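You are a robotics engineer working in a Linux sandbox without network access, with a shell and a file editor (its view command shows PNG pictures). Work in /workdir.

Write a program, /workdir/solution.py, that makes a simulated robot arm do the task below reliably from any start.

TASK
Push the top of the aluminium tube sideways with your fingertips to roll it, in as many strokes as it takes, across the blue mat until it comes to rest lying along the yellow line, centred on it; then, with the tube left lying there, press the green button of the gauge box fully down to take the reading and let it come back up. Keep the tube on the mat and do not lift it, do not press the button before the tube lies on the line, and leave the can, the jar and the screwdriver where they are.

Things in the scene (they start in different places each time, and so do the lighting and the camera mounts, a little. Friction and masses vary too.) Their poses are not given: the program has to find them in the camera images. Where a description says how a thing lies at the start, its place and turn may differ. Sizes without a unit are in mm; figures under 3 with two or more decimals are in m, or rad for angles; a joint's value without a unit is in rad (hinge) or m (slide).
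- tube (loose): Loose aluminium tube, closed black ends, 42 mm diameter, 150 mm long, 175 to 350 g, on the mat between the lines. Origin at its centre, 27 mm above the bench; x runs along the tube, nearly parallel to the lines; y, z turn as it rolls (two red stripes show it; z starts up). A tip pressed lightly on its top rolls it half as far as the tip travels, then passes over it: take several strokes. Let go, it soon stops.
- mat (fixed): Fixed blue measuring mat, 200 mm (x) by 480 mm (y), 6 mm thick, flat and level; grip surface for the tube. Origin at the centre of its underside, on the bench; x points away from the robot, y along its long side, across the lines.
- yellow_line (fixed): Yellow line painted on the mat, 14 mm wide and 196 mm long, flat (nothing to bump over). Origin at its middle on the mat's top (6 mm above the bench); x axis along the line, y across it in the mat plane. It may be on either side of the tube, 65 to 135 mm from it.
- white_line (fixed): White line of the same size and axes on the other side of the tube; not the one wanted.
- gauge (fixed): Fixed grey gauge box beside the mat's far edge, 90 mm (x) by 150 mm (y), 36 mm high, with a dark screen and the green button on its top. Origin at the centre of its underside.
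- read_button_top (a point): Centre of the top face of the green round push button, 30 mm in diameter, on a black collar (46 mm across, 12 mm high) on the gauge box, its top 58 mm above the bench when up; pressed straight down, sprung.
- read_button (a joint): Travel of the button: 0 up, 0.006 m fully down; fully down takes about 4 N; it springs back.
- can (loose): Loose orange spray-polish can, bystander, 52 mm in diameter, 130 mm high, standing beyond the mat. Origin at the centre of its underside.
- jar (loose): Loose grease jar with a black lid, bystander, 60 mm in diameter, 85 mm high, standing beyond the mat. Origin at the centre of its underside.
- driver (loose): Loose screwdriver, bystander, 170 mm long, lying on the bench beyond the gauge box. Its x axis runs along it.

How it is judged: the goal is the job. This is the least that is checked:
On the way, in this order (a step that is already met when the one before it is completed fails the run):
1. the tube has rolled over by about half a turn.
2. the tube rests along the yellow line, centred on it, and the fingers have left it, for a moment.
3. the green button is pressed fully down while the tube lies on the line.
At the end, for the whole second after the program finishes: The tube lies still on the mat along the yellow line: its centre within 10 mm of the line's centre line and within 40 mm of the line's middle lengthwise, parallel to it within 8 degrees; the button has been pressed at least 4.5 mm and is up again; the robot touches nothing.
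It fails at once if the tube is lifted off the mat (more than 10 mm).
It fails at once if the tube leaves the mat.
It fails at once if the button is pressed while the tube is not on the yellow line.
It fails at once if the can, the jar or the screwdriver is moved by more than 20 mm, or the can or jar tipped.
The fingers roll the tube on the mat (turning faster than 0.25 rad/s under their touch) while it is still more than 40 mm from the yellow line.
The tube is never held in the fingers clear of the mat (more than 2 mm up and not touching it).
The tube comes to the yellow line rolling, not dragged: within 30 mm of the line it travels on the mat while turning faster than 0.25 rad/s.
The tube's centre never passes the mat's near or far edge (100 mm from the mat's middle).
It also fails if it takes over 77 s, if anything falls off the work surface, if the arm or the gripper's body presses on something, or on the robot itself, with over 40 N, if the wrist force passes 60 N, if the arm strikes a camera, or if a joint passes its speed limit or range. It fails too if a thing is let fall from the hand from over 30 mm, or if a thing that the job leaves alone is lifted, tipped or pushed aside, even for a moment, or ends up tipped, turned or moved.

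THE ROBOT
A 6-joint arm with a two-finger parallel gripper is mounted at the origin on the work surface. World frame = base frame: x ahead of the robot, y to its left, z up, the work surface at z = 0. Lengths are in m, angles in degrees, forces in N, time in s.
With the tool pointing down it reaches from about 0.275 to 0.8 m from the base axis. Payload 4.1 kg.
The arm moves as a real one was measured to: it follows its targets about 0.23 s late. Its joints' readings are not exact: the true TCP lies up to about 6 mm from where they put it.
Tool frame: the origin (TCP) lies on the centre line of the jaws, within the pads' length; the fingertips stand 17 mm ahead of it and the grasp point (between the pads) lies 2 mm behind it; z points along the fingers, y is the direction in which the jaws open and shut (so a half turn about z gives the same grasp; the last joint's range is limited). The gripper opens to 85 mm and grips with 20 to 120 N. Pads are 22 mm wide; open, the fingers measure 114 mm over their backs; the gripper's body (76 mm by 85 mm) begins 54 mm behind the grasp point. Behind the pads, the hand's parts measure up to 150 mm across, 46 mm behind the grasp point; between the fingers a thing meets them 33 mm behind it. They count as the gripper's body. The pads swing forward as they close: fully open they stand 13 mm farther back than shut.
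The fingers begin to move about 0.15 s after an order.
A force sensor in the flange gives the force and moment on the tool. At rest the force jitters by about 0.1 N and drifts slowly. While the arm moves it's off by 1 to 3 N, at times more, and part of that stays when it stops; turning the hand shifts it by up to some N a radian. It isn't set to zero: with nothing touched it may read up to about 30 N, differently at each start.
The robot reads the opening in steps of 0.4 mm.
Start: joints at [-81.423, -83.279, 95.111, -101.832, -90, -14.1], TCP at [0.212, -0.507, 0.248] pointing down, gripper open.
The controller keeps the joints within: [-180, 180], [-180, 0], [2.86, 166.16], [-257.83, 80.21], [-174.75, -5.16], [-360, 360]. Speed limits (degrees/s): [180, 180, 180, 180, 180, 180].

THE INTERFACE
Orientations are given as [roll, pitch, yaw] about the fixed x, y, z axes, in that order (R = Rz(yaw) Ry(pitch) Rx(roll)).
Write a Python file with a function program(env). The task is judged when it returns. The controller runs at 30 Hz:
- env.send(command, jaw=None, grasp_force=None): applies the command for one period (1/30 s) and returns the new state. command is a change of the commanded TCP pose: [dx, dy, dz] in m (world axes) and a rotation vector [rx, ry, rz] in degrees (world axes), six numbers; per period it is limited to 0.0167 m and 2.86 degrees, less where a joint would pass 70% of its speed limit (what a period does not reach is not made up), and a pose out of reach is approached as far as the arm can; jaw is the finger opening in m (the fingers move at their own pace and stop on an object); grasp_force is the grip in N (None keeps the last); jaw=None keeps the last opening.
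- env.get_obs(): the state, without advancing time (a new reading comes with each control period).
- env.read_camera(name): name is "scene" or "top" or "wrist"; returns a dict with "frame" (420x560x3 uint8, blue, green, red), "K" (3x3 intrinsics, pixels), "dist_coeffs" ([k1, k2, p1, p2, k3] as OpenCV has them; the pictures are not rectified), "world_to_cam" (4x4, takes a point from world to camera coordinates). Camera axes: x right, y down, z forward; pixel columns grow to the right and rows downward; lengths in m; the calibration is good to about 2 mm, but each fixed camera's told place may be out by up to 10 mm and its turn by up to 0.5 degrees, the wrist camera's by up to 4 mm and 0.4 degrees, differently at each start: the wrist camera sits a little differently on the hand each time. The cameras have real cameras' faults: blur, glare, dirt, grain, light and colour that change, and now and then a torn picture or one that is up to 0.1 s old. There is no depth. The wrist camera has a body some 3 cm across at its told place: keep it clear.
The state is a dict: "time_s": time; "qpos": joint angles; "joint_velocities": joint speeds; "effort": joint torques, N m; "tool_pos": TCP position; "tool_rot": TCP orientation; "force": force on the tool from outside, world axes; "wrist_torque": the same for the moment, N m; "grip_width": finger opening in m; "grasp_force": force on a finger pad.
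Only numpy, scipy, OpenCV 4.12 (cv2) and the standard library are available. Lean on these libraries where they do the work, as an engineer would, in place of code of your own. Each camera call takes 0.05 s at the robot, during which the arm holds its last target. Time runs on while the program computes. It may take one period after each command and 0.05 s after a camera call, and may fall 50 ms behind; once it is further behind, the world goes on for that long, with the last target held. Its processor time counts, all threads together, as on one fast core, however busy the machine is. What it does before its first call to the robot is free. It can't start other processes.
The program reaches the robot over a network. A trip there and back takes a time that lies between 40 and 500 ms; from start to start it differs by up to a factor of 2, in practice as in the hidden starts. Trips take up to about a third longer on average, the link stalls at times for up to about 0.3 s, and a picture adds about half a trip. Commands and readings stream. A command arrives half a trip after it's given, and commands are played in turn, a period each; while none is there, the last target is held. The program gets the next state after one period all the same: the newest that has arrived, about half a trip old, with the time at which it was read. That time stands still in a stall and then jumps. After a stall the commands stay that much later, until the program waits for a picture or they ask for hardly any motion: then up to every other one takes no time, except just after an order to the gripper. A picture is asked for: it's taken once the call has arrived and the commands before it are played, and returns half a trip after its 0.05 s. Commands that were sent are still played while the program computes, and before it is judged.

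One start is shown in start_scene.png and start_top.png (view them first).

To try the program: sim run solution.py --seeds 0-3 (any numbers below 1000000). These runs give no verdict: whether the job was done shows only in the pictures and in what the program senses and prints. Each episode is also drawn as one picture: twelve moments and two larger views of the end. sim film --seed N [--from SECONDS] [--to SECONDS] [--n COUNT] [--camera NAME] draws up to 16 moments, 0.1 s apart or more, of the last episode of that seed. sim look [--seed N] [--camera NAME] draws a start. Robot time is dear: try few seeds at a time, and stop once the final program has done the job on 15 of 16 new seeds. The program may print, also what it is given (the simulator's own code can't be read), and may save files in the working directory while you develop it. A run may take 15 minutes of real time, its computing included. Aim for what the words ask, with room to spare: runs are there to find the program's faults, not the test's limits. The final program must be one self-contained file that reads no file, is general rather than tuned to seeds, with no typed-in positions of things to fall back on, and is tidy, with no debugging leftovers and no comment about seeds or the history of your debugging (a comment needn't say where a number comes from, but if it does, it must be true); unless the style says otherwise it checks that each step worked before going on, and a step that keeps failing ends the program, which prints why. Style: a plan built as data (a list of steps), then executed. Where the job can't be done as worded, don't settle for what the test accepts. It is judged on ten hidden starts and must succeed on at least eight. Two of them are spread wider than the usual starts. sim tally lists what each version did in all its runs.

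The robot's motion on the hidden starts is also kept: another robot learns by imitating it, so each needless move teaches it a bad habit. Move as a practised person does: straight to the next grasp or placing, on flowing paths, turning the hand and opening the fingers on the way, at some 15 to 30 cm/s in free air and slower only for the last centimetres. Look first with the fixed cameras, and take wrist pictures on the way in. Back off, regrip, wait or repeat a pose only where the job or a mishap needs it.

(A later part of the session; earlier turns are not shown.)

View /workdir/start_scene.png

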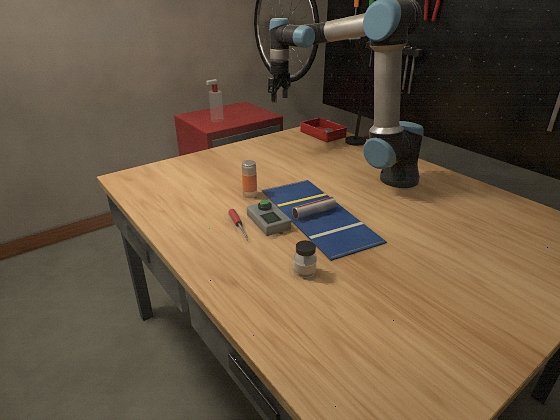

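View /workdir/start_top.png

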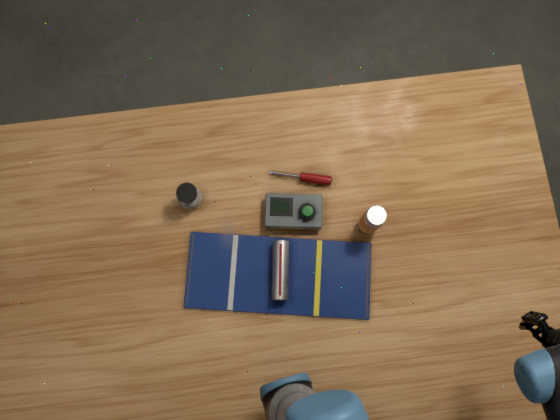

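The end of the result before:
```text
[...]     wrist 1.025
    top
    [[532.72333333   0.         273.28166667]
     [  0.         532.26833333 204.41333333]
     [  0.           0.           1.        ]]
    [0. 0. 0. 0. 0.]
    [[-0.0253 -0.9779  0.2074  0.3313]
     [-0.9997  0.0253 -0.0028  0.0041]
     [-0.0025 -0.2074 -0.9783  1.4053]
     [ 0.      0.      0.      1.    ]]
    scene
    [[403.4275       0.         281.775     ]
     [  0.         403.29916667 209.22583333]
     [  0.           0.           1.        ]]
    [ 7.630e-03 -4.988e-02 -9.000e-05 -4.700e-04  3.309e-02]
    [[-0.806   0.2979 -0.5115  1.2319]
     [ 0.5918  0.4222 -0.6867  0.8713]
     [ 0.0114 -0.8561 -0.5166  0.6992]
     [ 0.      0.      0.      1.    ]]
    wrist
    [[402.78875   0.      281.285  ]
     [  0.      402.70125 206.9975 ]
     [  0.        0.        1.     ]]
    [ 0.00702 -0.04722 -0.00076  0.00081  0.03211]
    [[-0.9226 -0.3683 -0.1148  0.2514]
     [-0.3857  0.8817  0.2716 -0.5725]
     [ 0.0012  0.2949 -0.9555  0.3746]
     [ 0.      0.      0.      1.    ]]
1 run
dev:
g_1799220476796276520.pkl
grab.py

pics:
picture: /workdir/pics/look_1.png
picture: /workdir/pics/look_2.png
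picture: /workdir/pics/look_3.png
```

```bash
cd /workdir; for s in 4 5 6 7 8 9 10 11 12; do sim look --seed $s --camera top >/dev/null; done; python3 -c "
import cv2,numpy as np
ims=[cv2.imread(f'pics/look_{s}.png') for s in range(1,13)]
print(ims[0].shape)
cv2.imwrite('dev/m.png',np.vstack([np.hstack(ims[i*3:i*3+3]) for i in range(4)]))
import pickle,glob
d=pickle.load(open(glob.glob('dev/g_*')[0],'rb'))
cv2.imwrite('dev/w.png',np.hstack([d['wrist'][0]['frame'],cv2.resize(d['top'][0]['frame'][150:360,140:420],None,fx=2,fy=2,interpolation=cv2.INTER_CUBIC)]))
"; ls pics
```

View /workdir/dev/m.png

View /workdir/dev/w.png

```text
(420, 560, 3)
look_1.png
look_10.png
look_11.png
look_12.png
look_2.png
look_3.png
look_4.png
look_5.png
look_6.png
look_7.png
look_8.png
look_9.png
```

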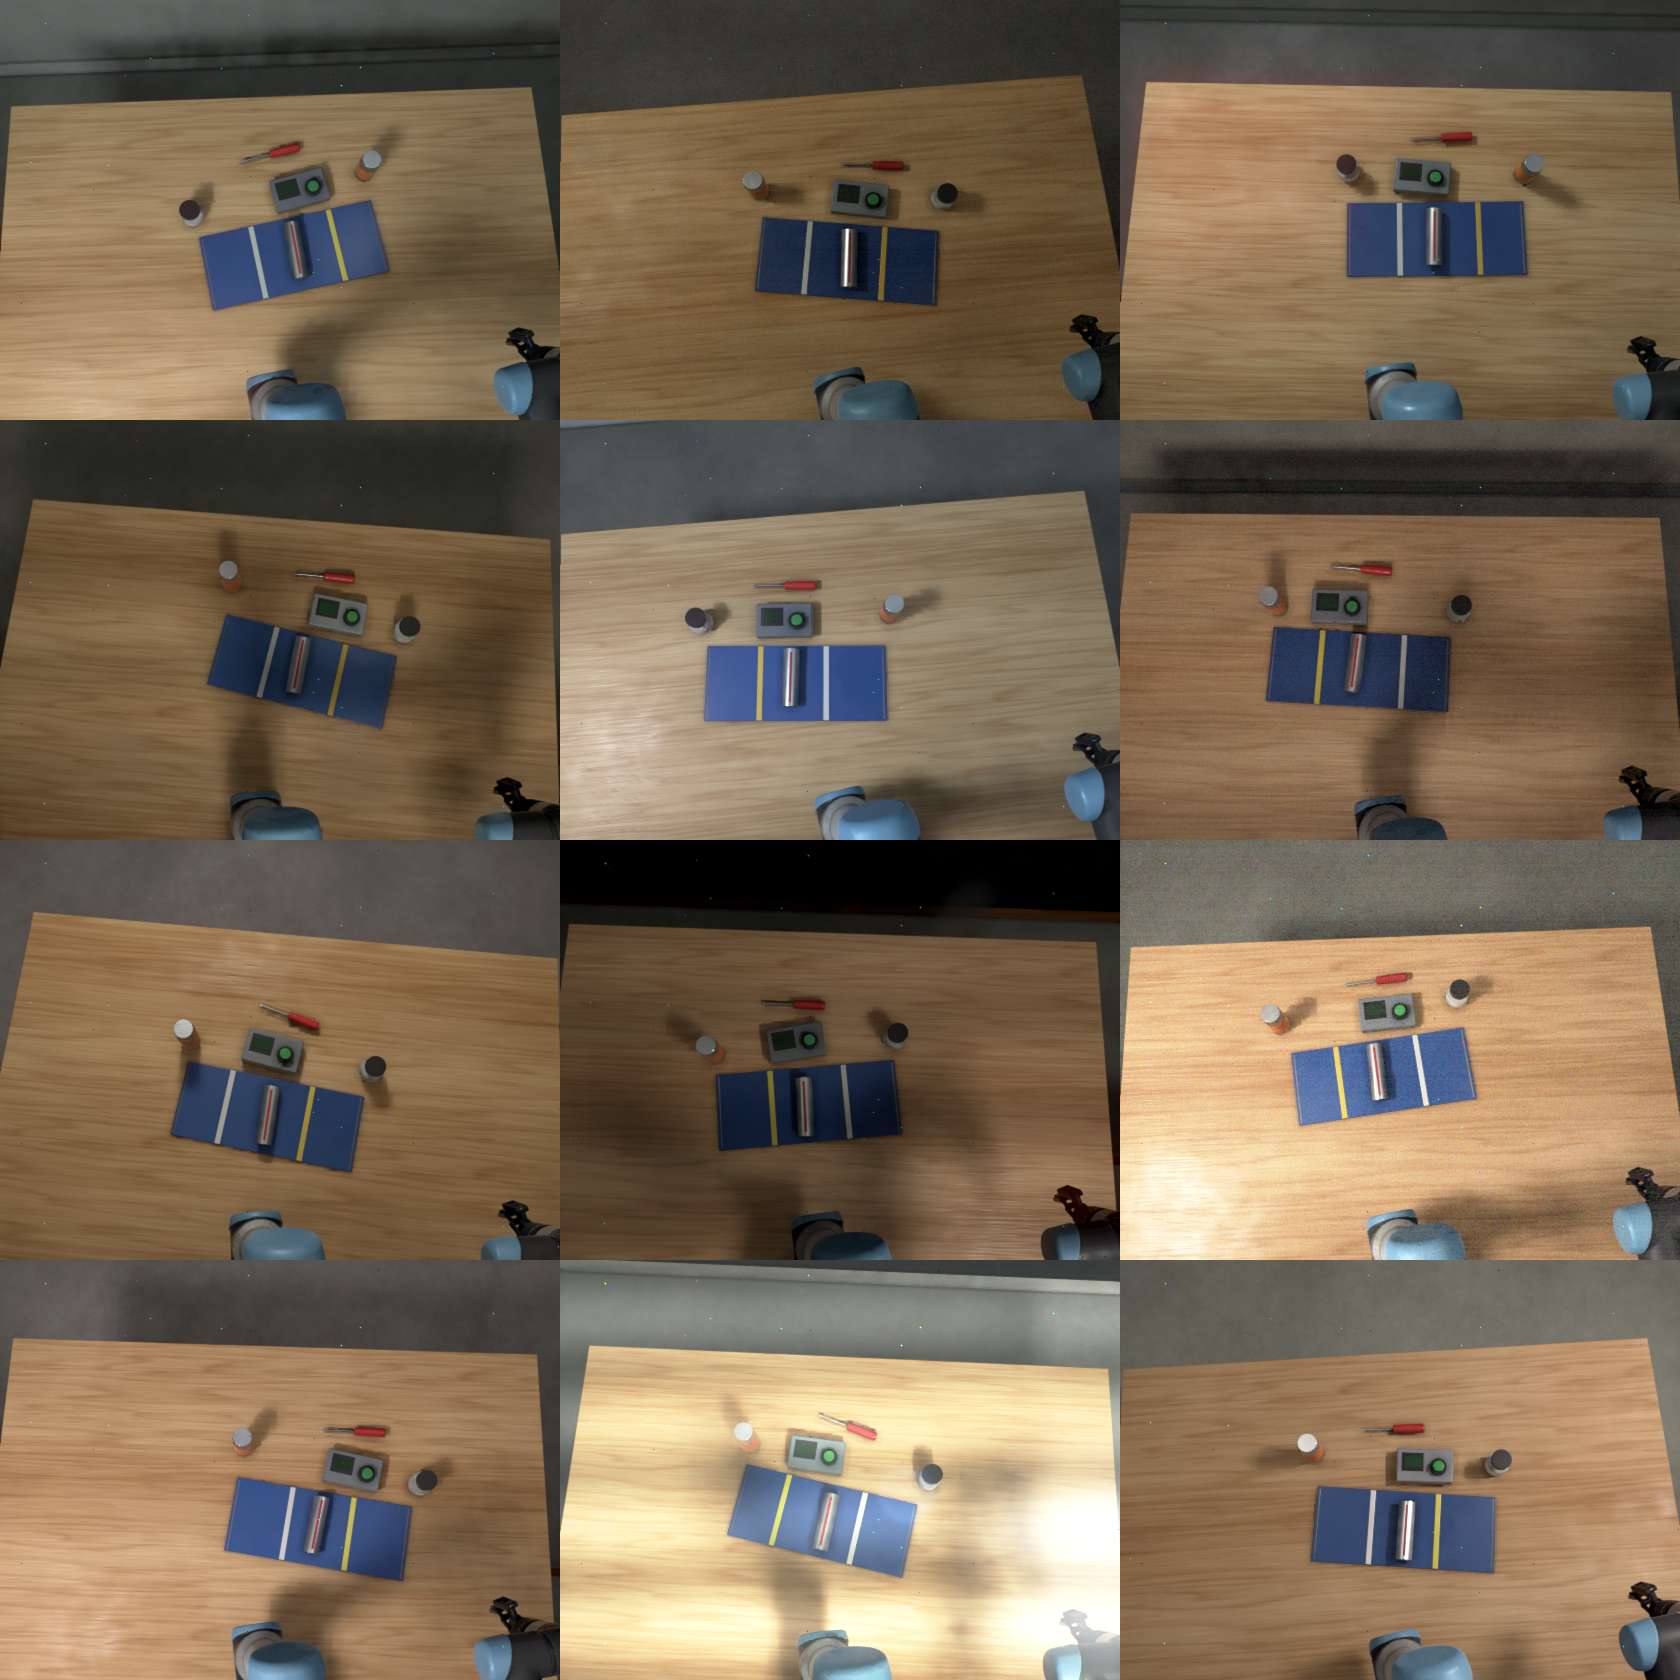

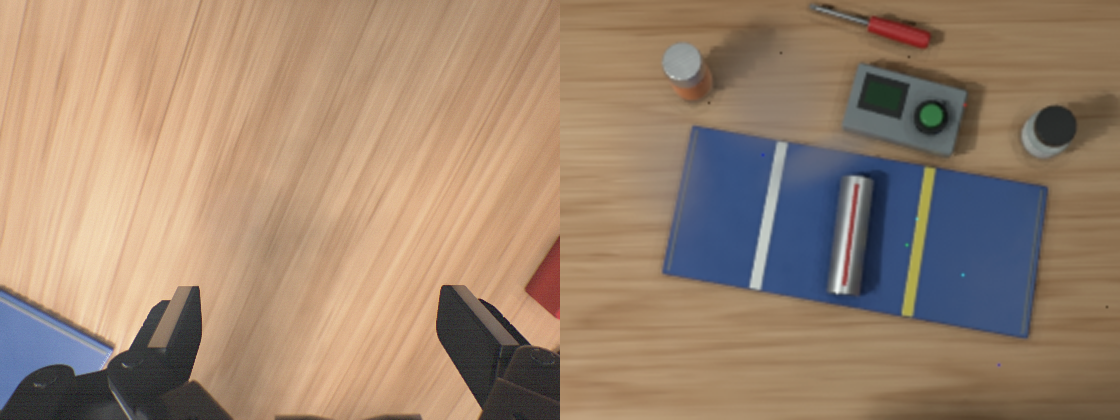

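```bash
cd /workdir; cat > dev/base.py <<'E'
import numpy as np, cv2
from scipy.spatial.transform import Rotation
from scipy import ndimage
DT=1/30
def project(pic, pts):
    T=pic['world_to_cam']; p=pts@T[:3,:3].T+T[:3,3]
    x=p[...,0]/p[...,2]; y=p[...,1]/p[...,2]
    k1,k2,p1,p2,k3=pic['dist_coeffs']; r=x*x+y*y; g=1+r*(k1+r*(k2+r*k3))
    xd=x*g+2*p1*x*y+p2*(r+2*x*x); yd=y*g+p1*(r+2*y*y)+2*p2*x*y
    K=pic['K']; return np.stack([K[0,0]*xd+K[0,2],K[1,1]*yd+K[1,2]],-1)
def axes(a): return np.array([np.cos(a),np.sin(a)]),np.array([-np.sin(a),np.cos(a)])
def plan_view(pic,c,a,us,vs,z):
    e,n=axes(a); xy=c+us[:,None,None]*e+vs[None,:,None]*n
    uv=project(pic,np.dstack([xy,np.full(xy.shape[:2],z)])).astype(np.float32)
    return cv2.remap(pic['frame'],uv[...,0],uv[...,1],cv2.INTER_LINEAR).astype(np.float32)
def rough(pic):
    us=np.arange(.15,.95,.002); vs=np.arange(-.55,.55,.002)
    im=cv2.GaussianBlur(plan_view(pic,np.zeros(2),0,us,vs,.006),(0,0),1)
    b=(im[...,0]-im[...,2])/(im[...,0]+im[...,2]+10)
    m=cv2.morphologyEx((b>.15).astype(np.uint8),cv2.MORPH_CLOSE,np.ones((15,15),np.uint8))
    l,n=ndimage.label(m); k=np.argmax(np.bincount(l.ravel())[1:])+1
    i,j=np.nonzero(l==k); P=np.c_[us[i],vs[j]].astype(np.float32)
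    c,s,a=cv2.minAreaRect(P); a=np.radians((a+45)%90-45); c=np.array(c)
    us=np.arange(-.05,.05,.002); vs=np.arange(-.22,.22,.001)
    p=plan_view(pic,c,a,us,vs,.006).mean(0)
    y=vs[np.argmax(ndimage.uniform_filter1d(p[:,1]-p[:,0],12))]
    p=plan_view(pic,c,a,us,vs,.027).mean(0)
    b=(p[:,0]-p[:,2])/(p[:,0]+p[:,2]+10)
    t=vs[np.argmin(ndimage.uniform_filter1d(np.clip(b,0,1),42))]
    return c,a,s,y,t
class Arm:
    def __init__(s,env):
        s.env=env; o=env.get_obs(); s.p=np.array(o['tool_pos']); s.yaw=np.radians(o['tool_rot'][2]); s.log=[]; s.o=o; s.jaw=None; s.pics=[]
    def step(s,p,yaw=None):
        yaw=s.yaw if yaw is None else yaw
        s.o=s.env.send(np.r_[p-s.p,0,0,np.degrees(yaw-s.yaw)],jaw=s.jaw); s.jaw=None; s.p=np.array(p); s.yaw=yaw
        s.log.append(np.r_[s.o['time_s'],s.p,s.o['tool_pos'],s.o['force'],s.o['grip_width'],s.o['wrist_torque']])
    def move(s,p,T,yaw=None):
        p0=s.p.copy(); y0=s.yaw; yaw=y0 if yaw is None else yaw; n=max(1,int(T/DT))
        for i in range(1,n+1):
            t=i/n; k=t*t*(3-2*t); s.step(p0+(np.array(p)-p0)*k,y0+(yaw-y0)*k)
    def wait(s,T): s.move(s.p,T)
    def pic(s,n='wrist'):
        c=s.env.read_camera(n); c['obs']=s.env.get_obs(); c['cmd']=s.p.copy(); c['name']=n; s.pics.append(c); return c
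E
cat dev/base.py > dev/e1.py; cat >> dev/e1.py <<'E'
import pickle
def program(env):
    A=Arm(env)
    c,a,s,y,t=rough(A.pic('top')); print(c,np.degrees(a),s,y,t)
    e,n=axes(a); tube=c+t*n; d=np.sign(y-t)*n
    A.jaw=.06
    A.move(np.r_[tube,.16],2.5,a-np.pi/2); A.pic(); A.wait(.6); A.pic()
    A.move(np.r_[tube,.11],.7); A.wait(.5); A.pic()
    A.move(np.r_[tube,.075],.7); A.wait(.7); A.pic(); A.pic('top');A.pic('scene')
    pickle.dump((np.array(A.log),A.pics),open('/workdir/dev/e1.pkl','wb'))
E
python3 -c "
import sys;sys.path.insert(0,'dev')
from base import *
import pickle,glob
d=pickle.load(open(glob.glob('dev/g_*')[0],'rb'));print(rough(d['top'][0]))" && sim run dev/e1.py --seeds 0 && python3 -c "
import pickle,cv2,numpy as np
L,P=pickle.load(open('dev/e1.pkl','rb'))
f=[p['frame'] for p in P[1:]]
cv2.imwrite('dev/m.png',np.vstack([np.hstack(f[:3]),np.hstack(f[3:6])]))
for p in P: print(p['name'],p['obs']['time_s'],p['cmd'].round(4),p['obs']['tool_pos'].round(4),np.linalg.inv(p['world_to_cam'])[:3,3].round(4),p['obs']['grip_width'])
np.set_printoptions(suppress=True,linewidth=200,precision=4);print(L[::5,:11])
"
```

View /workdir/dev/m.png

```text
(array([ 0.4659794 , -0.03418881]), np.float64(-0.19908194412778338), (0.4755409359931946, 0.1970815807580948), np.float64(-0.08199999999999988), np.float64(0.008000000000000201))
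seed 0: ran (8.26 s)
  peaks (forces smoothed over 0.04 s; joint_speed as a share of its limit): {'wrist_N': 0.56, 'joint_speed': 0.34}
  printed:
    [ 0.4659794  -0.03418881] -11.40655517578125 (0.4755409359931946, 0.1970815807580948) -0.08199999999999988 0.008000000000000201
seed 0 drawn, picture: /workdir/pics/film_2_0.png
1 run
top 0.1333 [ 0.212  -0.5074  0.2483] [ 0.2121 -0.5075  0.2483] [0.3313 0.0041 1.4053] 0.08532000000000001
wrist 2.8167 [ 0.4676 -0.0263  0.16  ] [ 0.4638 -0.0341  0.1614] [ 0.4579 -0.1169  0.289 ] 0.06004
wrist 3.6 [ 0.4676 -0.0263  0.16  ] [ 0.4676 -0.0264  0.16  ] [ 0.4637 -0.1023  0.2863] 0.06004
wrist 4.9833 [ 0.4676 -0.0263  0.11  ] [ 0.4676 -0.0264  0.1101] [ 0.4637 -0.1023  0.2366] 0.06004
wrist 6.5667 [ 0.4676 -0.0263  0.075 ] [ 0.4676 -0.0264  0.075 ] [ 0.4637 -0.1023  0.2013] 0.06004
top 6.7417 [ 0.4676 -0.0263  0.075 ] [ 0.4676 -0.0264  0.075 ] [0.3313 0.0041 1.4053] 0.06004
scene 6.9167 [ 0.4676 -0.0263  0.075 ] [ 0.4676 -0.0264  0.075 ] [1.2319 0.8713 0.6992] 0.06004
[[  0.1667   0.2122  -0.5072   0.2482   0.2121  -0.5075   0.2483   3.3542   5.953   -9.8693   0.0853]
 [  0.3333   0.2167  -0.4987   0.2467   0.2121  -0.5074   0.2483   3.1059   5.9196  -9.953    0.0853]
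 [  0.5      0.2269  -0.4794   0.2432   0.2135  -0.5047   0.2477   2.8764   5.3997 -10.0267   0.0699]
 [  0.6667   0.242   -0.4511   0.238    0.2192  -0.4942   0.2458   2.7065   5.6342  -9.6201   0.06  ]
 [  0.8333   0.2609  -0.4154   0.2314   0.2301  -0.4742   0.2422   2.0357   4.859   -9.4194   0.06  ]
 [  1.       0.2829  -0.3741   0.2238   0.2456  -0.4456   0.2371   3.7073   5.474  -10.6878   0.06  ]
 [  1.1667   0.3069  -0.3288   0.2155   0.2651  -0.4099   0.2306   4.5335   5.1468 -10.6152   0.06  ]
 [  1.3333   0.3321  -0.2813   0.2068   0.2874  -0.3688   0.2231   3.4096   5.3968 -10.4061   0.06  ]
 [  1.5      0.3576  -0.2333   0.198    0.3117  -0.3239   0.2148   5.7022   6.2792 -10.0812   0.06  ]
 [  1.6667   0.3825  -0.1865   0.1894   0.3369  -0.2769   0.206    6.5629   4.2009  -9.866    0.06  ]
 [  1.8333   0.4058  -0.1426   0.1813   0.3621  -0.2297   0.1972   6.46     4.9057 -10.0922   0.06  ]
 [  2.       0.4267  -0.1033   0.1741   0.3864  -0.1838   0.1887   7.0947   4.1359  -9.9668   0.06  ]
 [  2.1667   0.4442  -0.0704   0.1681   0.4089  -0.1409   0.1809   7.0429   4.0843 -10.6468   0.06  ]
 [  2.3333   0.4574  -0.0455   0.1635   0.4288  -0.1027   0.1739   8.5442   5.1573 -10.1753   0.06  ]
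 [  2.5      0.4655  -0.0303   0.1607   0.4452  -0.0708   0.1681   8.1048   3.4682 -10.6335   0.06  ]
 [  2.85     0.4676  -0.0263   0.16     0.4646  -0.0323   0.1611   8.9407   2.54   -10.0103   0.06  ]
 [  3.0167   0.4676  -0.0263   0.16     0.4668  -0.0279   0.1603   8.6332   2.4406 -10.0061   0.06  ]
 [  3.1833   0.4676  -0.0263   0.16     0.4674  -0.0267   0.1601   9.0823   2.5794 -10.5511   0.06  ]
 [  3.35     0.4676  -0.0263   0.16     0.4675  -0.0264   0.16     8.99     2.6025  -9.9726   0.06  ]
 [  3.7      0.4676  -0.0263   0.1572   0.4676  -0.0264   0.16     8.7582   2.7794 -10.2249   0.06  ]
 [  3.8667   0.4676  -0.0263   0.1438   0.4676  -0.0264   0.1594   8.8087   2.6694  -9.9542   0.06  ]
 [  4.0333   0.4676  -0.0263   0.1262   0.4677  -0.0264   0.153    8.429    3.4193  -9.3147   0.06  ]
 [  4.2      0.4676  -0.0263   0.1128   0.4678  -0.0264   0.1402   9.3065   2.6468  -9.2075   0.06  ]
 [  4.3667   0.4676  -0.0263   0.11     0.4677  -0.0264   0.1251   8.2006   3.0702 -10.7029   0.06  ]
 [  4.5333   0.4676  -0.0263   0.11     0.4676  -0.0264   0.1148   8.9967   3.3211 -10.3256   0.06  ]
 [  4.7      0.4676  -0.0263   0.11     0.4676  -0.0264   0.1113   8.5635   3.0465  -9.8768   0.06  ]
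 [  5.05     0.4676  -0.0263   0.1091   0.4676  -0.0264   0.1101   8.5545   2.9959 -10.0006   0.06  ]
 [  5.2167   0.4676  -0.0263   0.1009   0.4676  -0.0264   0.1099   8.7742   2.7143  -9.6178   0.06  ]
 [  5.3833   0.4676  -0.0263   0.0888   0.4677  -0.0264   0.1065   8.8841   3.4368  -9.4459   0.06  ]
 [  5.55     0.4676  -0.0263   0.0783   0.4677  -0.0264   0.0979   8.9299   3.38    -8.9934   0.06  ]
 [  5.7167   0.4676  -0.0263   0.075    0.4677  -0.0264   0.0874   9.4185   2.3646  -9.7995   0.06  ]
 [  5.8833   0.4676  -0.0263   0.075    0.4676  -0.0264   0.0794   9.1435   2.5618  -9.6791   0.06  ]
 [  6.05     0.4676  -0.0263   0.075    0.4676  -0.0264   0.0762   8.7547   3.1131  -9.9777   0.06  ]
 [  6.2167   0.4676  -0.0263   0.075    0.4676  -0.0264   0.0753   8.9599   2.9523 -10.1333   0.06  ]
 [  6.3833   0.4676  -0.0263   0.075    0.4676  -0.0264   0.0751   9.0535   3.2399 -10.2442   0.06  ]]
```

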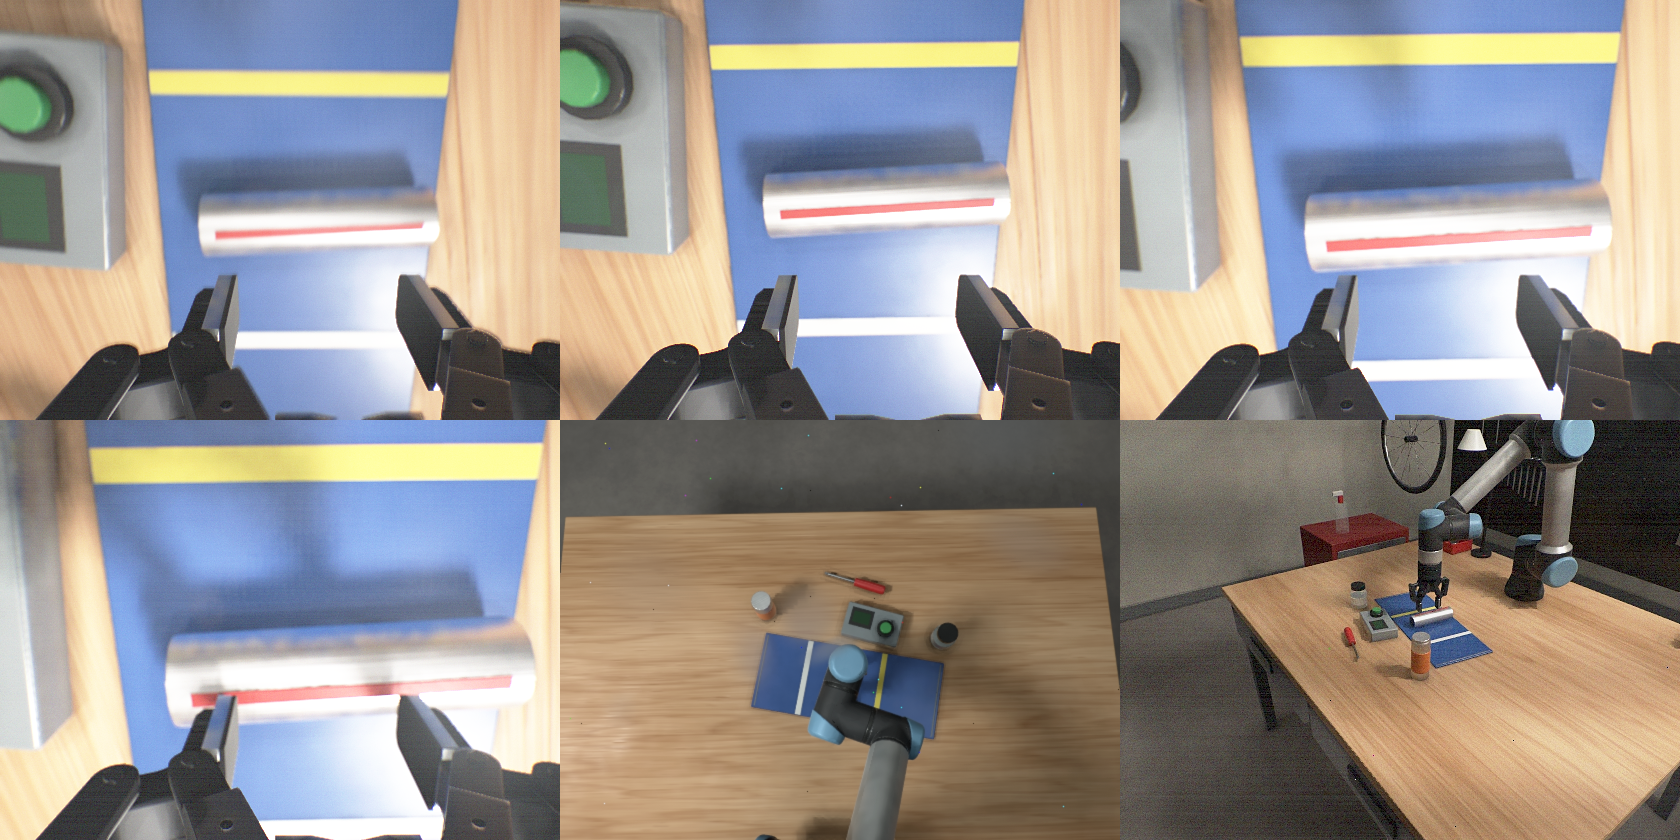

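```bash
cd /workdir; python3 -c "
import sys;sys.path.insert(0,'dev')
from base import *
import pickle
L,P=pickle.load(open('dev/e1.pkl','rb'))
cv2.imwrite('dev/m.png',cv2.resize(P[4]['frame'],None,fx=3,fy=3,interpolation=cv2.INTER_CUBIC))
c=np.array([.4676,-.0263]);a=-.199
us=np.arange(-.13,.13,.0005);vs=np.arange(-.12,.12,.0005)
for p in P[:5]:
  im=plan_view(p,c,a,us,vs,.048); r=(im[...,2]-im[...,1])/(im[...,2]+10)
  m=(r>.3)&(im[...,2]>im[...,0])&(abs(im[...,1]-im[...,0])<.1*im[...,2]); l,n=ndimage.label(m); k=np.argmax(np.bincount(l.ravel())[1:])+1; i,j=np.nonzero(l==k)
  print(cv2.minAreaRect(np.c_[us[i],vs[j]].astype(np.float32)*1000))
  im=plan_view(p,c,a,us,vs,.006); m=(im[...,1]-im[...,0]>70)&(abs(im[...,2]-im[...,1])<25);l,n=ndimage.label(m); k=np.argmax(np.bincount(l.ravel())[1:])+1; i,j=np.nonzero(l==k)
  print('   ',cv2.minAreaRect(np.c_[us[i],vs[j]].astype(np.float32)*1000))
for p in P[1:5]:
  o=p['obs'];R=Rotation.from_euler('xyz',o['tool_rot'],degrees=True).as_matrix();C=np.linalg.inv(p['world_to_cam'])
  print(R.T@(C[:3,3]-o['tool_pos']),(R.T@C[:3,:3]).round(3))
p=P[4];o=p['obs'];R=Rotation.from_euler('xyz',o['tool_rot'],degrees=True).as_matrix()
print(project(p,o['tool_pos']+np.array([[.011,.03,.012],[.011,-.03,.012],[-.011,.03,.012],[-.011,-.03,.012]])@R.T))
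"
```

View /workdir/dev/m.png

```text
((-11.016841888427734, -0.8738884925842285), (127.16363525390625, 4.9800848960876465), 2.563770055770874)
    ((0.0, -90.5), (10.0, 193.0), 90.0)
((-16.70550537109375, -1.8407917022705078), (130.92002868652344, 4.374639987945557), 4.307032108306885)
    ((-3.7215805053710938, -90.53541564941406), (199.56614685058594, 12.759540557861328), 0.58463054895401)
((-16.82782745361328, -1.00486421585083), (131.7741241455078, 5.270965099334717), 3.5763344764709473)
    ((-3.7483596801757812, -92.15573120117188), (199.6356658935547, 13.724380493164062), 0.5999338626861572)
((8.778579711914062, 1.0616464614868164), (79.91717529296875, 5.336489200592041), 3.7313973903656006)
    ((-4.249481201171875, -92.29603576660156), (200.6514129638672, 13.795147895812988), 0.6492162346839905)
((12.61458683013916, 1.9978666305541992), (45.567996978759766, 5.62233829498291), 3.4473867416381836)
    ((-4.5068511962890625, -92.30426788330078), (202.10842895507812, 13.770267486572266), 0.5644721984863281)
[ 0.08248731 -0.00980321 -0.12758177] [[ 0.009 -0.956 -0.295]
 [ 1.     0.008  0.004]
 [-0.001 -0.295  0.956]]
[ 0.0751749  -0.01125049 -0.12632377] [[ 0.    -0.956 -0.295]
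 [ 1.    -0.     0.001]
 [-0.001 -0.295  0.956]]
[ 0.07515527 -0.0112631  -0.12644625] [[ 0.    -0.956 -0.295]
 [ 1.    -0.     0.001]
 [-0.001 -0.295  0.956]]
[ 0.07515757 -0.01124966 -0.1263188 ] [[ 0.    -0.956 -0.295]
 [ 1.    -0.     0.001]
 [-0.001 -0.295  0.956]]
[[390.82920067 261.6380617 ]
 [230.83888195 261.66620667]
 [386.29026018 313.07270875]
 [232.9258496  313.10771388]]
```

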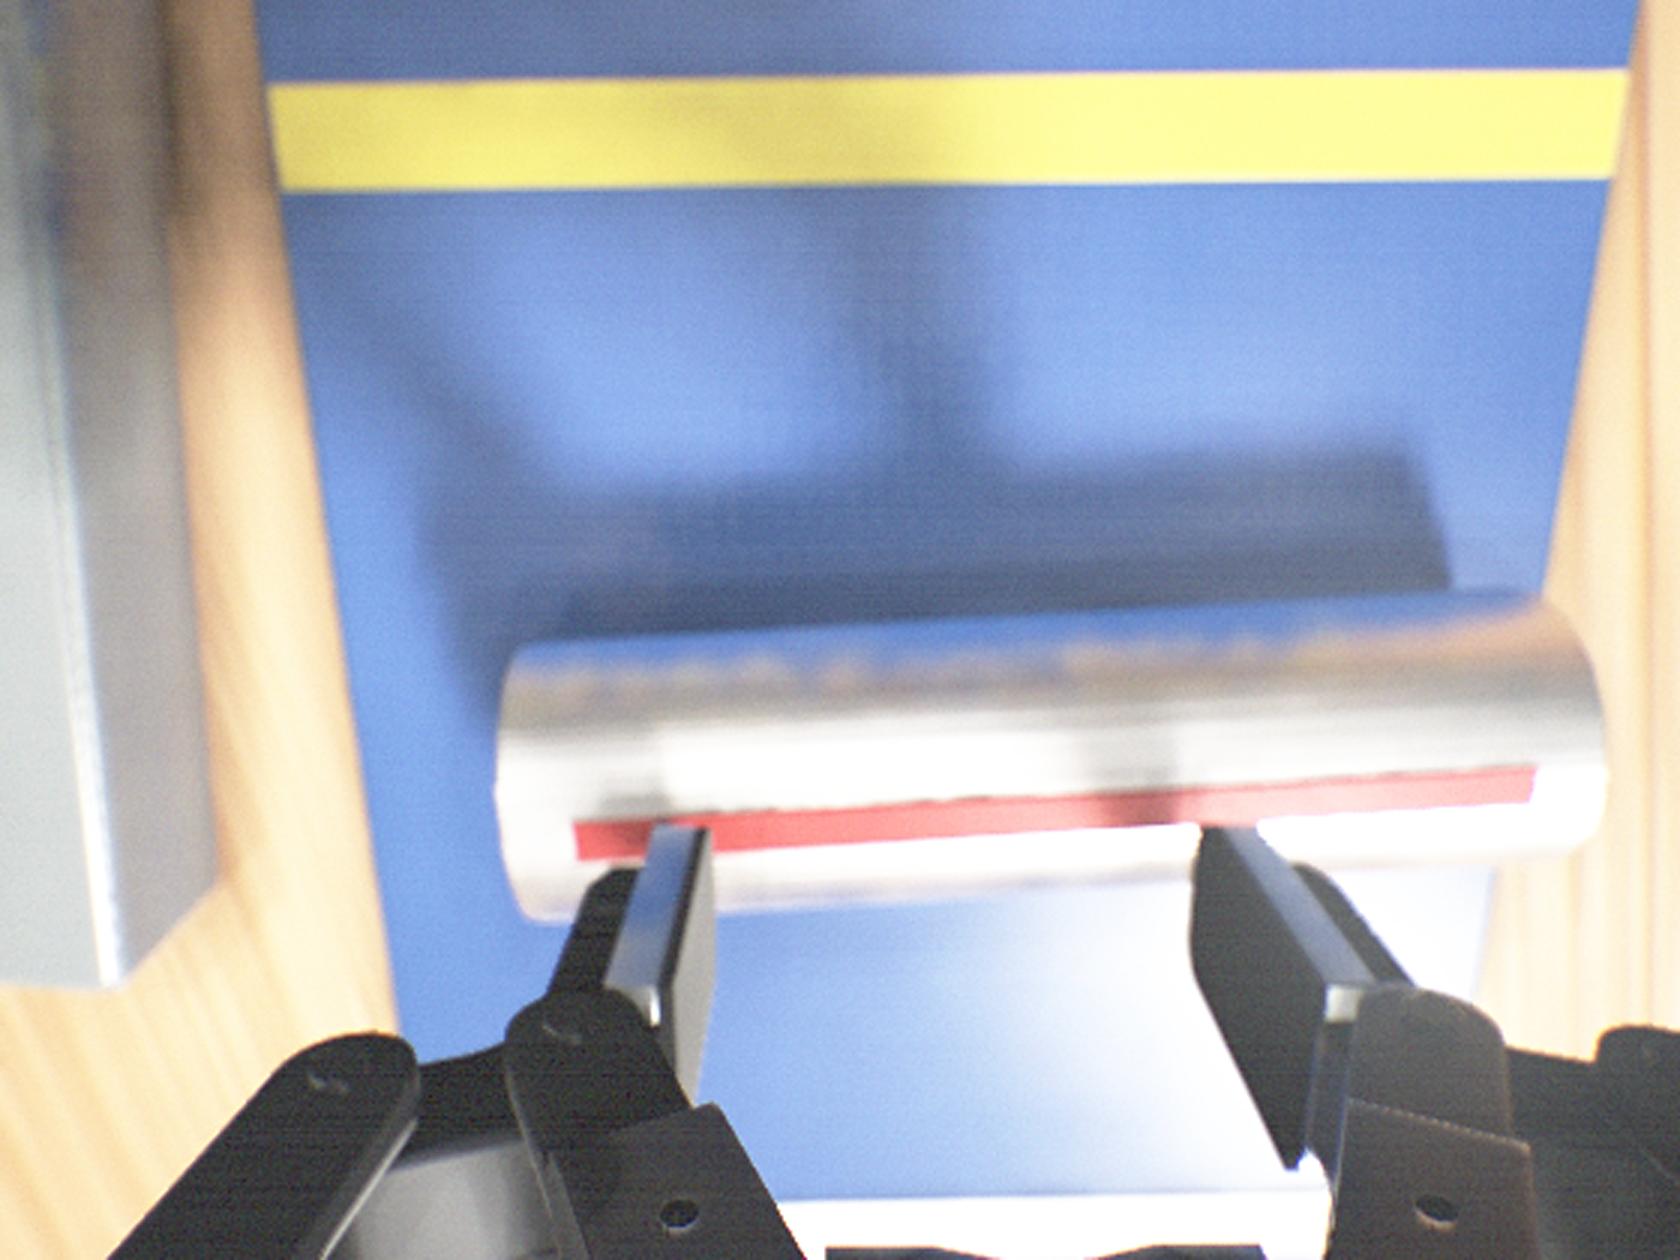

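```bash
cd /workdir; cat dev/base.py > dev/e2.py; cat >> dev/e2.py <<'E'
import pickle
def program(env):
    A=Arm(env); A.pic()
    c=np.array([.4676,-.0263]); a=-.199; e,n=axes(a); tube=c-.014*e-.005*n; a+=np.radians(3.6); e,n=axes(a)
    A.jaw=.06; up=np.array([0,0,1.]); d=np.r_[-n,0]
    A.move(np.r_[tube,.12],2.2,a-np.pi/2); A.move(np.r_[tube,.070],.6); A.wait(.6); A.pic()
    f0=np.mean([l[9] for l in A.log[-8:]])
    while A.o['force'][2]-f0<18 and A.p[2]>.05: A.step(A.p-up*.003*DT)
    A.wait(.6)
    L=np.array(A.log); k=np.nonzero(L[:,9]-f0<2)[0][-1]; zc=L[k,6]; print('contact',zc,A.p)
    A.move(np.r_[tube,zc+.003],1.); A.wait(.5); A.pic()
    A.move(np.r_[tube,zc-.001],.6); A.wait(.5)
    A.move(A.p+d*.05,3.); A.wait(.5); A.pic()
    A.move(A.p+up*.008,.4); A.wait(.5); A.pic()
    pickle.dump((np.array(A.log),A.pics),open('/workdir/dev/e2.pkl','wb'))
E
sim run dev/e2.py --seeds 0 && python3 -c "
import pickle,cv2,numpy as np
L,P=pickle.load(open('dev/e2.pkl','rb'))
f=[p['frame'] for p in P]; f.append(f[0]*0)
cv2.imwrite('dev/m.png',np.vstack([np.hstack(f[:3]),np.hstack(f[3:6])]))
np.set_printoptions(suppress=True,linewidth=200,precision=2);L[:,1:7]*=1000;L[:,10]*=1000;L[:,7:10]-=L[100,7:10];L[:,11:]-=L[100,11:];print(L[100::4])
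"; python3 -c "import matplotlib"
```

View /workdir/dev/m.png

```text
seed 0: ran (16.15 s)
  peaks (forces smoothed over 0.04 s; joint_speed as a share of its limit): {'wrist_N': 32.56, 'joint_speed': 0.37}
  printed:
    contact 0.06358589088813824 [ 0.45288785 -0.02843368  0.0612    ]
seed 0 drawn, picture: /workdir/pics/film_3_0.png
1 run
[[  3.5  452.89 -28.43 ...   0.     0.     0.  ]
 [  3.82 452.89 -28.43 ...  -0.01  -0.01  -0.  ]
 [  3.95 452.89 -28.43 ...  -0.01  -0.01   0.01]
 ...
 [ 14.32 446.1  -77.97 ...  -0.02  -0.01  -0.  ]
 [ 14.46 446.1  -77.97 ...  -0.02  -0.01   0.  ]
 [ 14.59 446.1  -77.97 ...  -0.02  -0.01   0.  ]]
Traceback (most recent call last):
  File "<string>", line 1, in <module>
    import matplotlib
ModuleNotFoundError: No module named 'matplotlib'
```

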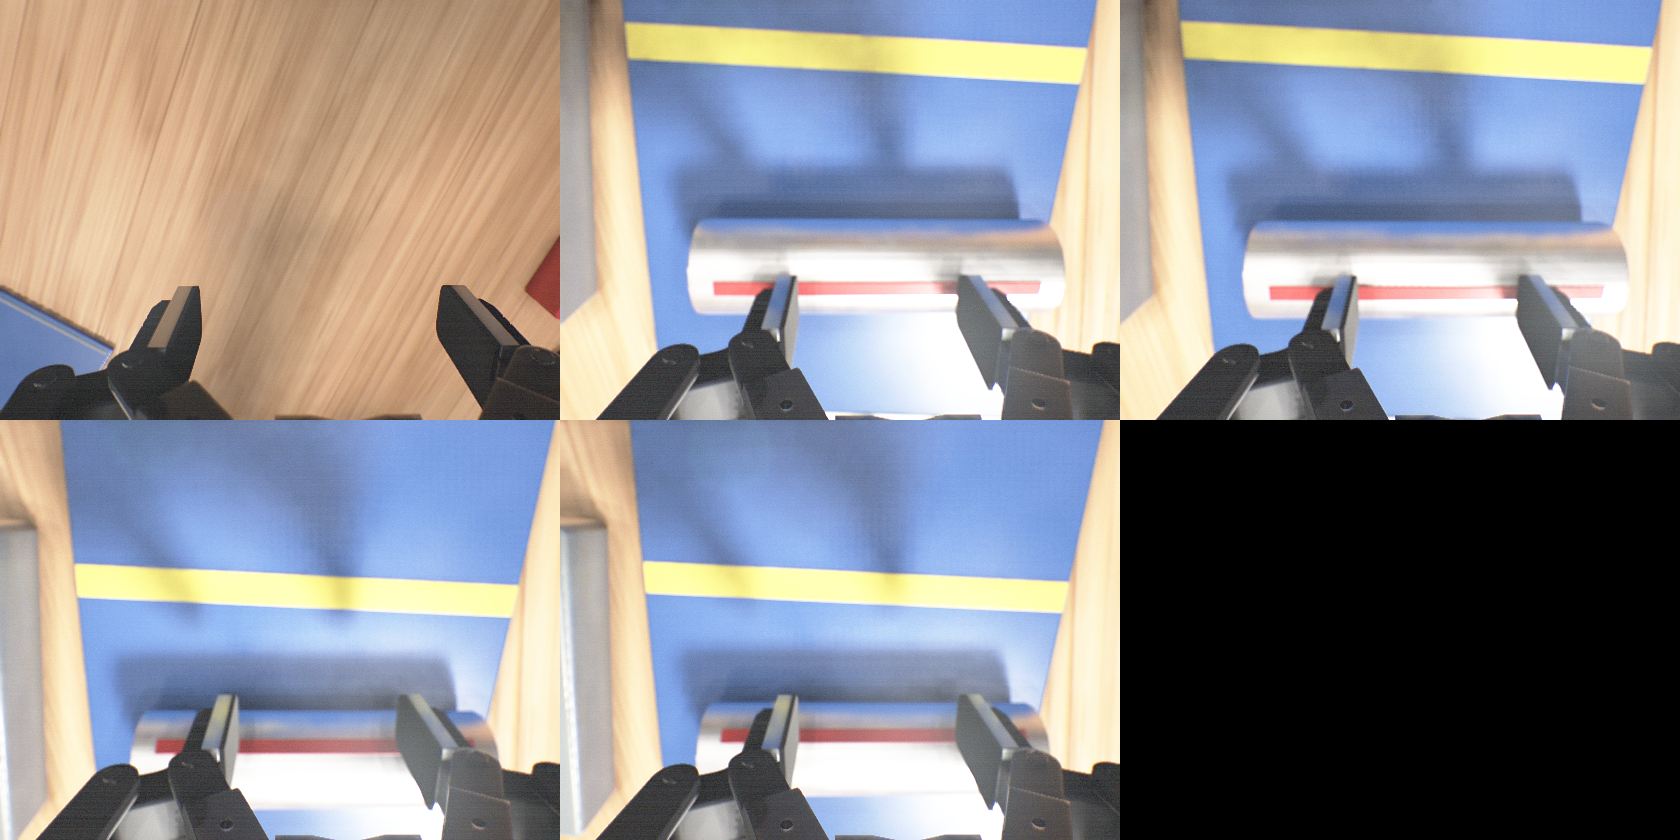

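```bash
cd /workdir; python3 -c "
import pickle,cv2,numpy as np
L,P=pickle.load(open('dev/e2.pkl','rb'))
np.set_printoptions(suppress=True,linewidth=200,precision=2,threshold=100000);L[:,1:7]*=1000;L[:,10]*=1000;L[:,7:10]-=L[100,7:10];L[:,11:]-=L[100,11:];print(L[100::3][:,[0,2,3,5,6,7,8,9,10,11,12]])
"
```

```text
[[  3.5  -28.43  70.   -28.43  70.39   0.     0.     0.    60.04   0.     0.  ]
 [  3.78 -28.43  69.8  -28.44  70.04  -0.12  -0.41  -0.18  60.04  -0.01  -0.  ]
 [  3.88 -28.43  69.5  -28.44  70.    -0.05  -0.29  -0.12  60.04  -0.01  -0.  ]
 [  3.98 -28.43  69.2  -28.44  69.92  -0.11  -0.18   0.01  60.04  -0.01  -0.01]
 [  4.08 -28.43  68.9  -28.45  69.76  -0.15  -0.16  -0.08  60.04  -0.01  -0.01]
 [  4.18 -28.43  68.6  -28.46  69.52   0.01  -0.17  -0.2   60.04  -0.01   0.01]
 [  4.28 -28.43  68.3  -28.44  69.24   0.26  -0.13  -0.31  60.04  -0.02  -0.02]
 [  4.38 -28.43  68.   -28.44  68.95  -0.01  -0.24  -0.37  60.04  -0.01  -0.01]
 [  4.48 -28.43  67.7  -28.44  68.66   0.13  -0.07  -0.3   60.04  -0.    -0.01]
 [  4.58 -28.43  67.4  -28.43  68.37   0.33  -0.25  -0.19  60.04  -0.02  -0.01]
 [  4.68 -28.43  67.1  -28.43  68.07  -0.17  -0.49   0.16  60.04  -0.02  -0.01]
 [  4.78 -28.43  66.8  -28.43  67.76   0.01  -0.36  -0.29  60.04  -0.03  -0.  ]
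 [  4.88 -28.43  66.5  -28.45  67.46   0.1   -0.36  -0.14  60.04  -0.01  -0.01]
 [  4.98 -28.43  66.2  -28.44  67.18   0.21  -0.23  -0.31  60.04  -0.01  -0.01]
 [  5.08 -28.43  65.9  -28.45  66.86   0.16  -0.37  -0.2   60.04  -0.02  -0.01]
 [  5.18 -28.43  65.6  -28.43  66.57   0.02  -0.53  -0.18  60.04  -0.03  -0.01]
 [  5.28 -28.43  65.3  -28.45  66.25   0.2   -0.56  -0.11  60.04  -0.03  -0.  ]
 [  5.38 -28.43  65.   -28.45  65.97   0.24  -0.19   0.07  60.04  -0.02   0.  ]
 [  5.48 -28.43  64.7  -28.45  65.67   0.15  -0.45  -0.03  60.04  -0.02  -0.01]
 [  5.58 -28.43  64.4  -28.45  65.36   0.15  -0.48  -0.06  60.04  -0.02  -0.  ]
 [  5.68 -28.43  64.1  -28.43  65.07   0.34  -0.46   0.11  60.04  -0.03  -0.01]
 [  5.78 -28.43  63.8  -28.45  64.77   0.3   -0.6   -0.03  60.04  -0.03  -0.01]
 [  5.88 -28.43  63.5  -28.45  64.47   0.39  -0.45   0.01  60.04  -0.02  -0.02]
 [  5.98 -28.43  63.2  -28.45  64.16   0.29  -0.35   0.06  60.04  -0.02  -0.01]
 [  6.08 -28.43  62.9  -28.44  63.84   0.37  -0.01  -0.35  60.04  -0.01  -0.02]
 [  6.18 -28.43  62.6  -28.46  63.59  -0.28  -0.1    1.88  60.04   0.01   0.08]
 [  6.28 -28.43  62.3  -28.48  63.44  -2.33   0.16   5.44  60.04   0.07   0.46]
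 [  6.38 -28.43  62.   -28.56  63.31  -2.55   0.31   8.68  60.04   0.09   0.52]
 [  6.48 -28.43  61.7  -28.59  63.18  -3.6    0.46  12.14  60.04   0.12   0.64]
 [  6.58 -28.43  61.4  -28.66  63.07  -4.37   0.59  15.58  60.04   0.15   0.77]
 [  6.68 -28.43  61.2  -28.71  62.97  -5.24   0.8   19.76  60.04   0.2    1.05]
 [  6.78 -28.43  61.2  -28.77  62.87  -6.93   1.15  24.26  60.04   0.26   1.38]
 [  6.88 -28.43  61.2  -28.83  62.82  -7.81   1.4   27.85  60.04   0.34   1.66]
 [  6.98 -28.43  61.2  -28.86  62.77  -8.35   1.46  29.72  60.04   0.34   1.82]
 [  7.08 -28.43  61.2  -28.87  62.76  -8.31   1.39  30.26  60.04   0.38   1.88]
 [  7.18 -28.43  61.2  -28.86  62.75  -8.83   1.59  30.85  60.04   0.38   1.92]
 [  7.28 -28.43  61.22 -28.87  62.75  -8.67   1.63  31.14  60.04   0.39   1.97]
 [  7.38 -28.43  61.46 -28.87  62.74  -8.69   1.33  31.16  60.04   0.38   1.97]
 [  7.48 -28.43  61.94 -28.88  62.75  -8.49   1.54  30.66  60.04   0.36   1.92]
 [  7.58 -28.43  62.6  -28.88  62.8   -7.07   1.11  27.69  60.04   0.25   1.55]
 [  7.68 -28.43  63.36 -28.84  62.9   -4.42   0.64  21.21  60.04   0.11   0.77]
 [  7.78 -28.43  64.16 -28.77  63.08  -0.57   0.45  12.34  60.04  -0.01  -0.12]
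 [  7.88 -28.43  64.94 -28.67  63.34   2.88  -0.5    5.19  60.04  -0.13  -0.83]
 [  7.98 -28.43  65.64 -28.53  63.61   1.02  -0.42   0.34  60.04  -0.06  -0.23]
 [  8.08 -28.43  66.19 -28.44  64.08   0.69   0.08  -0.28  60.04  -0.    -0.02]
 [  8.18 -28.43  66.52 -28.43  64.79   0.48  -0.15  -0.25  60.04  -0.01  -0.02]
 [  8.28 -28.43  66.59 -28.45  65.46   0.25  -0.27  -0.27  60.04  -0.02  -0.02]
 [  8.38 -28.43  66.59 -28.45  65.97   0.01  -0.34  -0.01  60.04  -0.03  -0.01]
 [  8.48 -28.43  66.59 -28.43  66.3    0.26  -0.44  -0.07  60.04  -0.02  -0.01]
 [  8.58 -28.43  66.59 -28.44  66.47   0.26  -0.12  -0.29  60.04  -0.02  -0.01]
 [  8.68 -28.43  66.59 -28.45  66.53   0.16  -0.36  -0.36  60.04  -0.01  -0.02]
 [  8.97 -28.43  66.55 -28.45  66.6    0.15  -0.39  -0.22  60.04  -0.02  -0.01]
 [  9.07 -28.43  66.08 -28.43  66.57   0.24  -0.42  -0.41  60.04  -0.01  -0.02]
 [  9.17 -28.43  65.24 -28.45  66.57   0.25  -0.35  -0.19  60.04  -0.01  -0.02]
 [  9.27 -28.43  64.25 -28.45  66.37   0.45  -0.31   0.08  60.04  -0.02  -0.02]
 [  9.37 -28.43  63.34 -28.44  65.88   0.65  -0.26  -0.27  60.04  -0.02  -0.03]
 [  9.45 -28.43  62.72 -28.43  65.3    0.23  -0.3   -0.2   60.04  -0.02  -0.01]
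 [  9.57 -28.43  62.59 -28.45  64.35   0.38  -0.51  -0.16  60.04  -0.02  -0.01]
 [  9.67 -28.43  62.59 -28.43  63.62  -0.17  -0.82   1.26  60.04  -0.03  -0.02]
 [  9.77 -28.43  62.59 -28.51  63.36  -2.7   -0.22   7.82  60.04   0.06   0.48]
 [  9.87 -28.43  62.59 -28.58  63.26  -3.09  -0.21   9.78  60.04   0.08   0.56]
 [  9.97 -28.43  62.59 -28.61  63.23  -3.55  -0.31  10.89  60.04   0.08   0.59]
 [ 10.07 -28.45  62.59 -28.61  63.21  -3.48  -0.32  11.62  60.04   0.09   0.61]
 [ 10.17 -28.72  62.59 -28.61  63.18  -3.7   -0.08  11.86  60.04   0.1    0.61]
 [ 10.27 -29.29  62.59 -28.62  63.19  -3.57   0.03  11.77  60.04   0.1    0.64]
 [ 10.37 -30.13  62.59 -28.73  63.2   -3.75  -0.12  12.01  60.04   0.1    0.63]
 [ 10.47 -31.24  62.59 -29.02  63.2   -3.28   0.38  11.96  60.04   0.13   0.65]
 [ 10.57 -32.57  62.59 -29.54  63.21  -3.72   0.09  11.85  60.04   0.13   0.66]
 [ 10.67 -34.12  62.59 -30.31  63.18  -3.28   0.21  12.23  60.04   0.14   0.68]
 [ 10.77 -35.87  62.59 -31.32  63.16  -4.15   0.51  12.17  60.04   0.15   0.71]
 [ 10.87 -37.78  62.59 -32.59  63.17  -4.3    0.58  12.14  60.04   0.19   0.76]
 [ 10.97 -39.83  62.59 -34.06  63.19  -3.17   0.83  11.07  60.04   0.16   0.6 ]
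 [ 11.07 -42.02  62.59 -35.75  63.16  -3.23   0.65  10.94  60.04   0.17   0.62]
 [ 11.17 -44.3   62.59 -37.6   63.17  -4.03   0.65  10.78  60.04   0.17   0.61]
 [ 11.27 -46.67  62.59 -39.6   63.17  -3.81   0.47  10.89  60.04   0.16   0.61]
 [ 11.37 -49.09  62.59 -41.73  63.15  -3.66   0.2   10.21  60.04   0.13   0.59]
 [ 11.47 -51.55  62.59 -43.99  63.11  -3.02   0.07   8.49  60.04   0.08   0.54]
 [ 11.57 -54.03  62.59 -46.3   63.04  -2.38   0.28   7.59  60.04   0.03   0.45]
 [ 11.67 -56.5   62.59 -48.68  62.97  -1.79  -0.52   6.13  60.04  -0.02   0.34]
 [ 11.77 -58.93  62.59 -51.08  62.87  -1.03  -0.61   3.96  60.04  -0.05   0.2 ]
 [ 11.87 -61.32  62.59 -53.51  62.76  -0.75  -0.36   1.71  60.04  -0.03   0.08]
 [ 11.97 -63.64  62.59 -55.89  62.66   0.46  -0.05  -0.12  60.04  -0.02   0.  ]
 [ 12.07 -65.86  62.59 -58.3   62.61   0.69  -0.28  -0.6   60.04  -0.02  -0.02]
 [ 12.17 -67.96  62.59 -60.69  62.61   0.29  -0.13  -0.8   60.04  -0.    -0.01]
 [ 12.27 -69.92  62.59 -62.98  62.59  -0.24   0.22  -0.48  60.04   0.01   0.  ]
 [ 12.37 -71.72  62.59 -65.21  62.61   0.25   0.34  -0.2   60.04   0.01  -0.01]
 [ 12.47 -73.34  62.59 -67.35  62.62   0.21   0.52  -0.19  60.04  -0.01  -0.02]
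 [ 12.57 -74.75  62.59 -69.33  62.6    0.48   0.68  -0.34  60.04  -0.    -0.02]
 [ 12.67 -75.93  62.59 -71.14  62.6    0.07  -0.19  -0.51  60.04  -0.    -0.02]
 [ 12.77 -76.87  62.59 -72.77  62.59   0.39   0.23  -0.18  60.04  -0.    -0.03]
 [ 12.87 -77.53  62.59 -74.21  62.6    0.36  -0.17  -0.18  60.04  -0.02  -0.02]
 [ 12.97 -77.9   62.59 -75.45  62.59   0.61  -0.48   0.18  60.04  -0.03  -0.03]
 [ 13.07 -77.97  62.59 -76.43  62.61   0.89   0.03  -0.08  60.04  -0.01  -0.03]
 [ 13.17 -77.97  62.59 -77.14  62.58   0.32   0.07   0.03  60.04  -0.01  -0.02]
 [ 13.27 -77.97  62.59 -77.6   62.61   0.22  -0.12  -0.36  60.04  -0.02  -0.02]
 [ 13.37 -77.97  62.59 -77.81  62.59   0.1   -0.2   -0.19  60.04  -0.02  -0.02]
 [ 13.47 -77.97  62.59 -77.89  62.59  -0.01   0.    -0.32  60.04  -0.03  -0.01]
 [ 13.76 -77.97  62.74 -77.97  62.59  -0.01  -0.14  -0.27  60.04  -0.02  -0.  ]
 [ 13.86 -77.97  64.66 -77.99  62.6   -0.09  -0.29  -0.31  60.04  -0.01  -0.  ]
 [ 13.96 -77.97  67.58 -77.96  62.68  -0.47  -0.15   0.05  60.04  -0.02   0.01]
 [ 14.06 -77.97  69.99 -77.97  63.44   0.02   0.38  -0.34  60.04  -0.     0.  ]
 [ 14.16 -77.97  70.59 -77.96  65.17   0.23   0.17  -0.41  60.04  -0.01  -0.01]
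 [ 14.26 -77.97  70.59 -77.99  67.31   0.12  -0.29  -0.63  60.04  -0.    -0.01]
 [ 14.36 -77.97  70.59 -77.99  68.97   0.21  -0.38  -0.55  60.04  -0.02  -0.01]
 [ 14.46 -77.97  70.59 -77.99  69.87   0.38  -0.65  -0.57  60.04  -0.02  -0.01]
 [ 14.56 -77.97  70.59 -78.01  70.27   0.22  -0.68  -0.36  60.04  -0.02  -0.01]]
```

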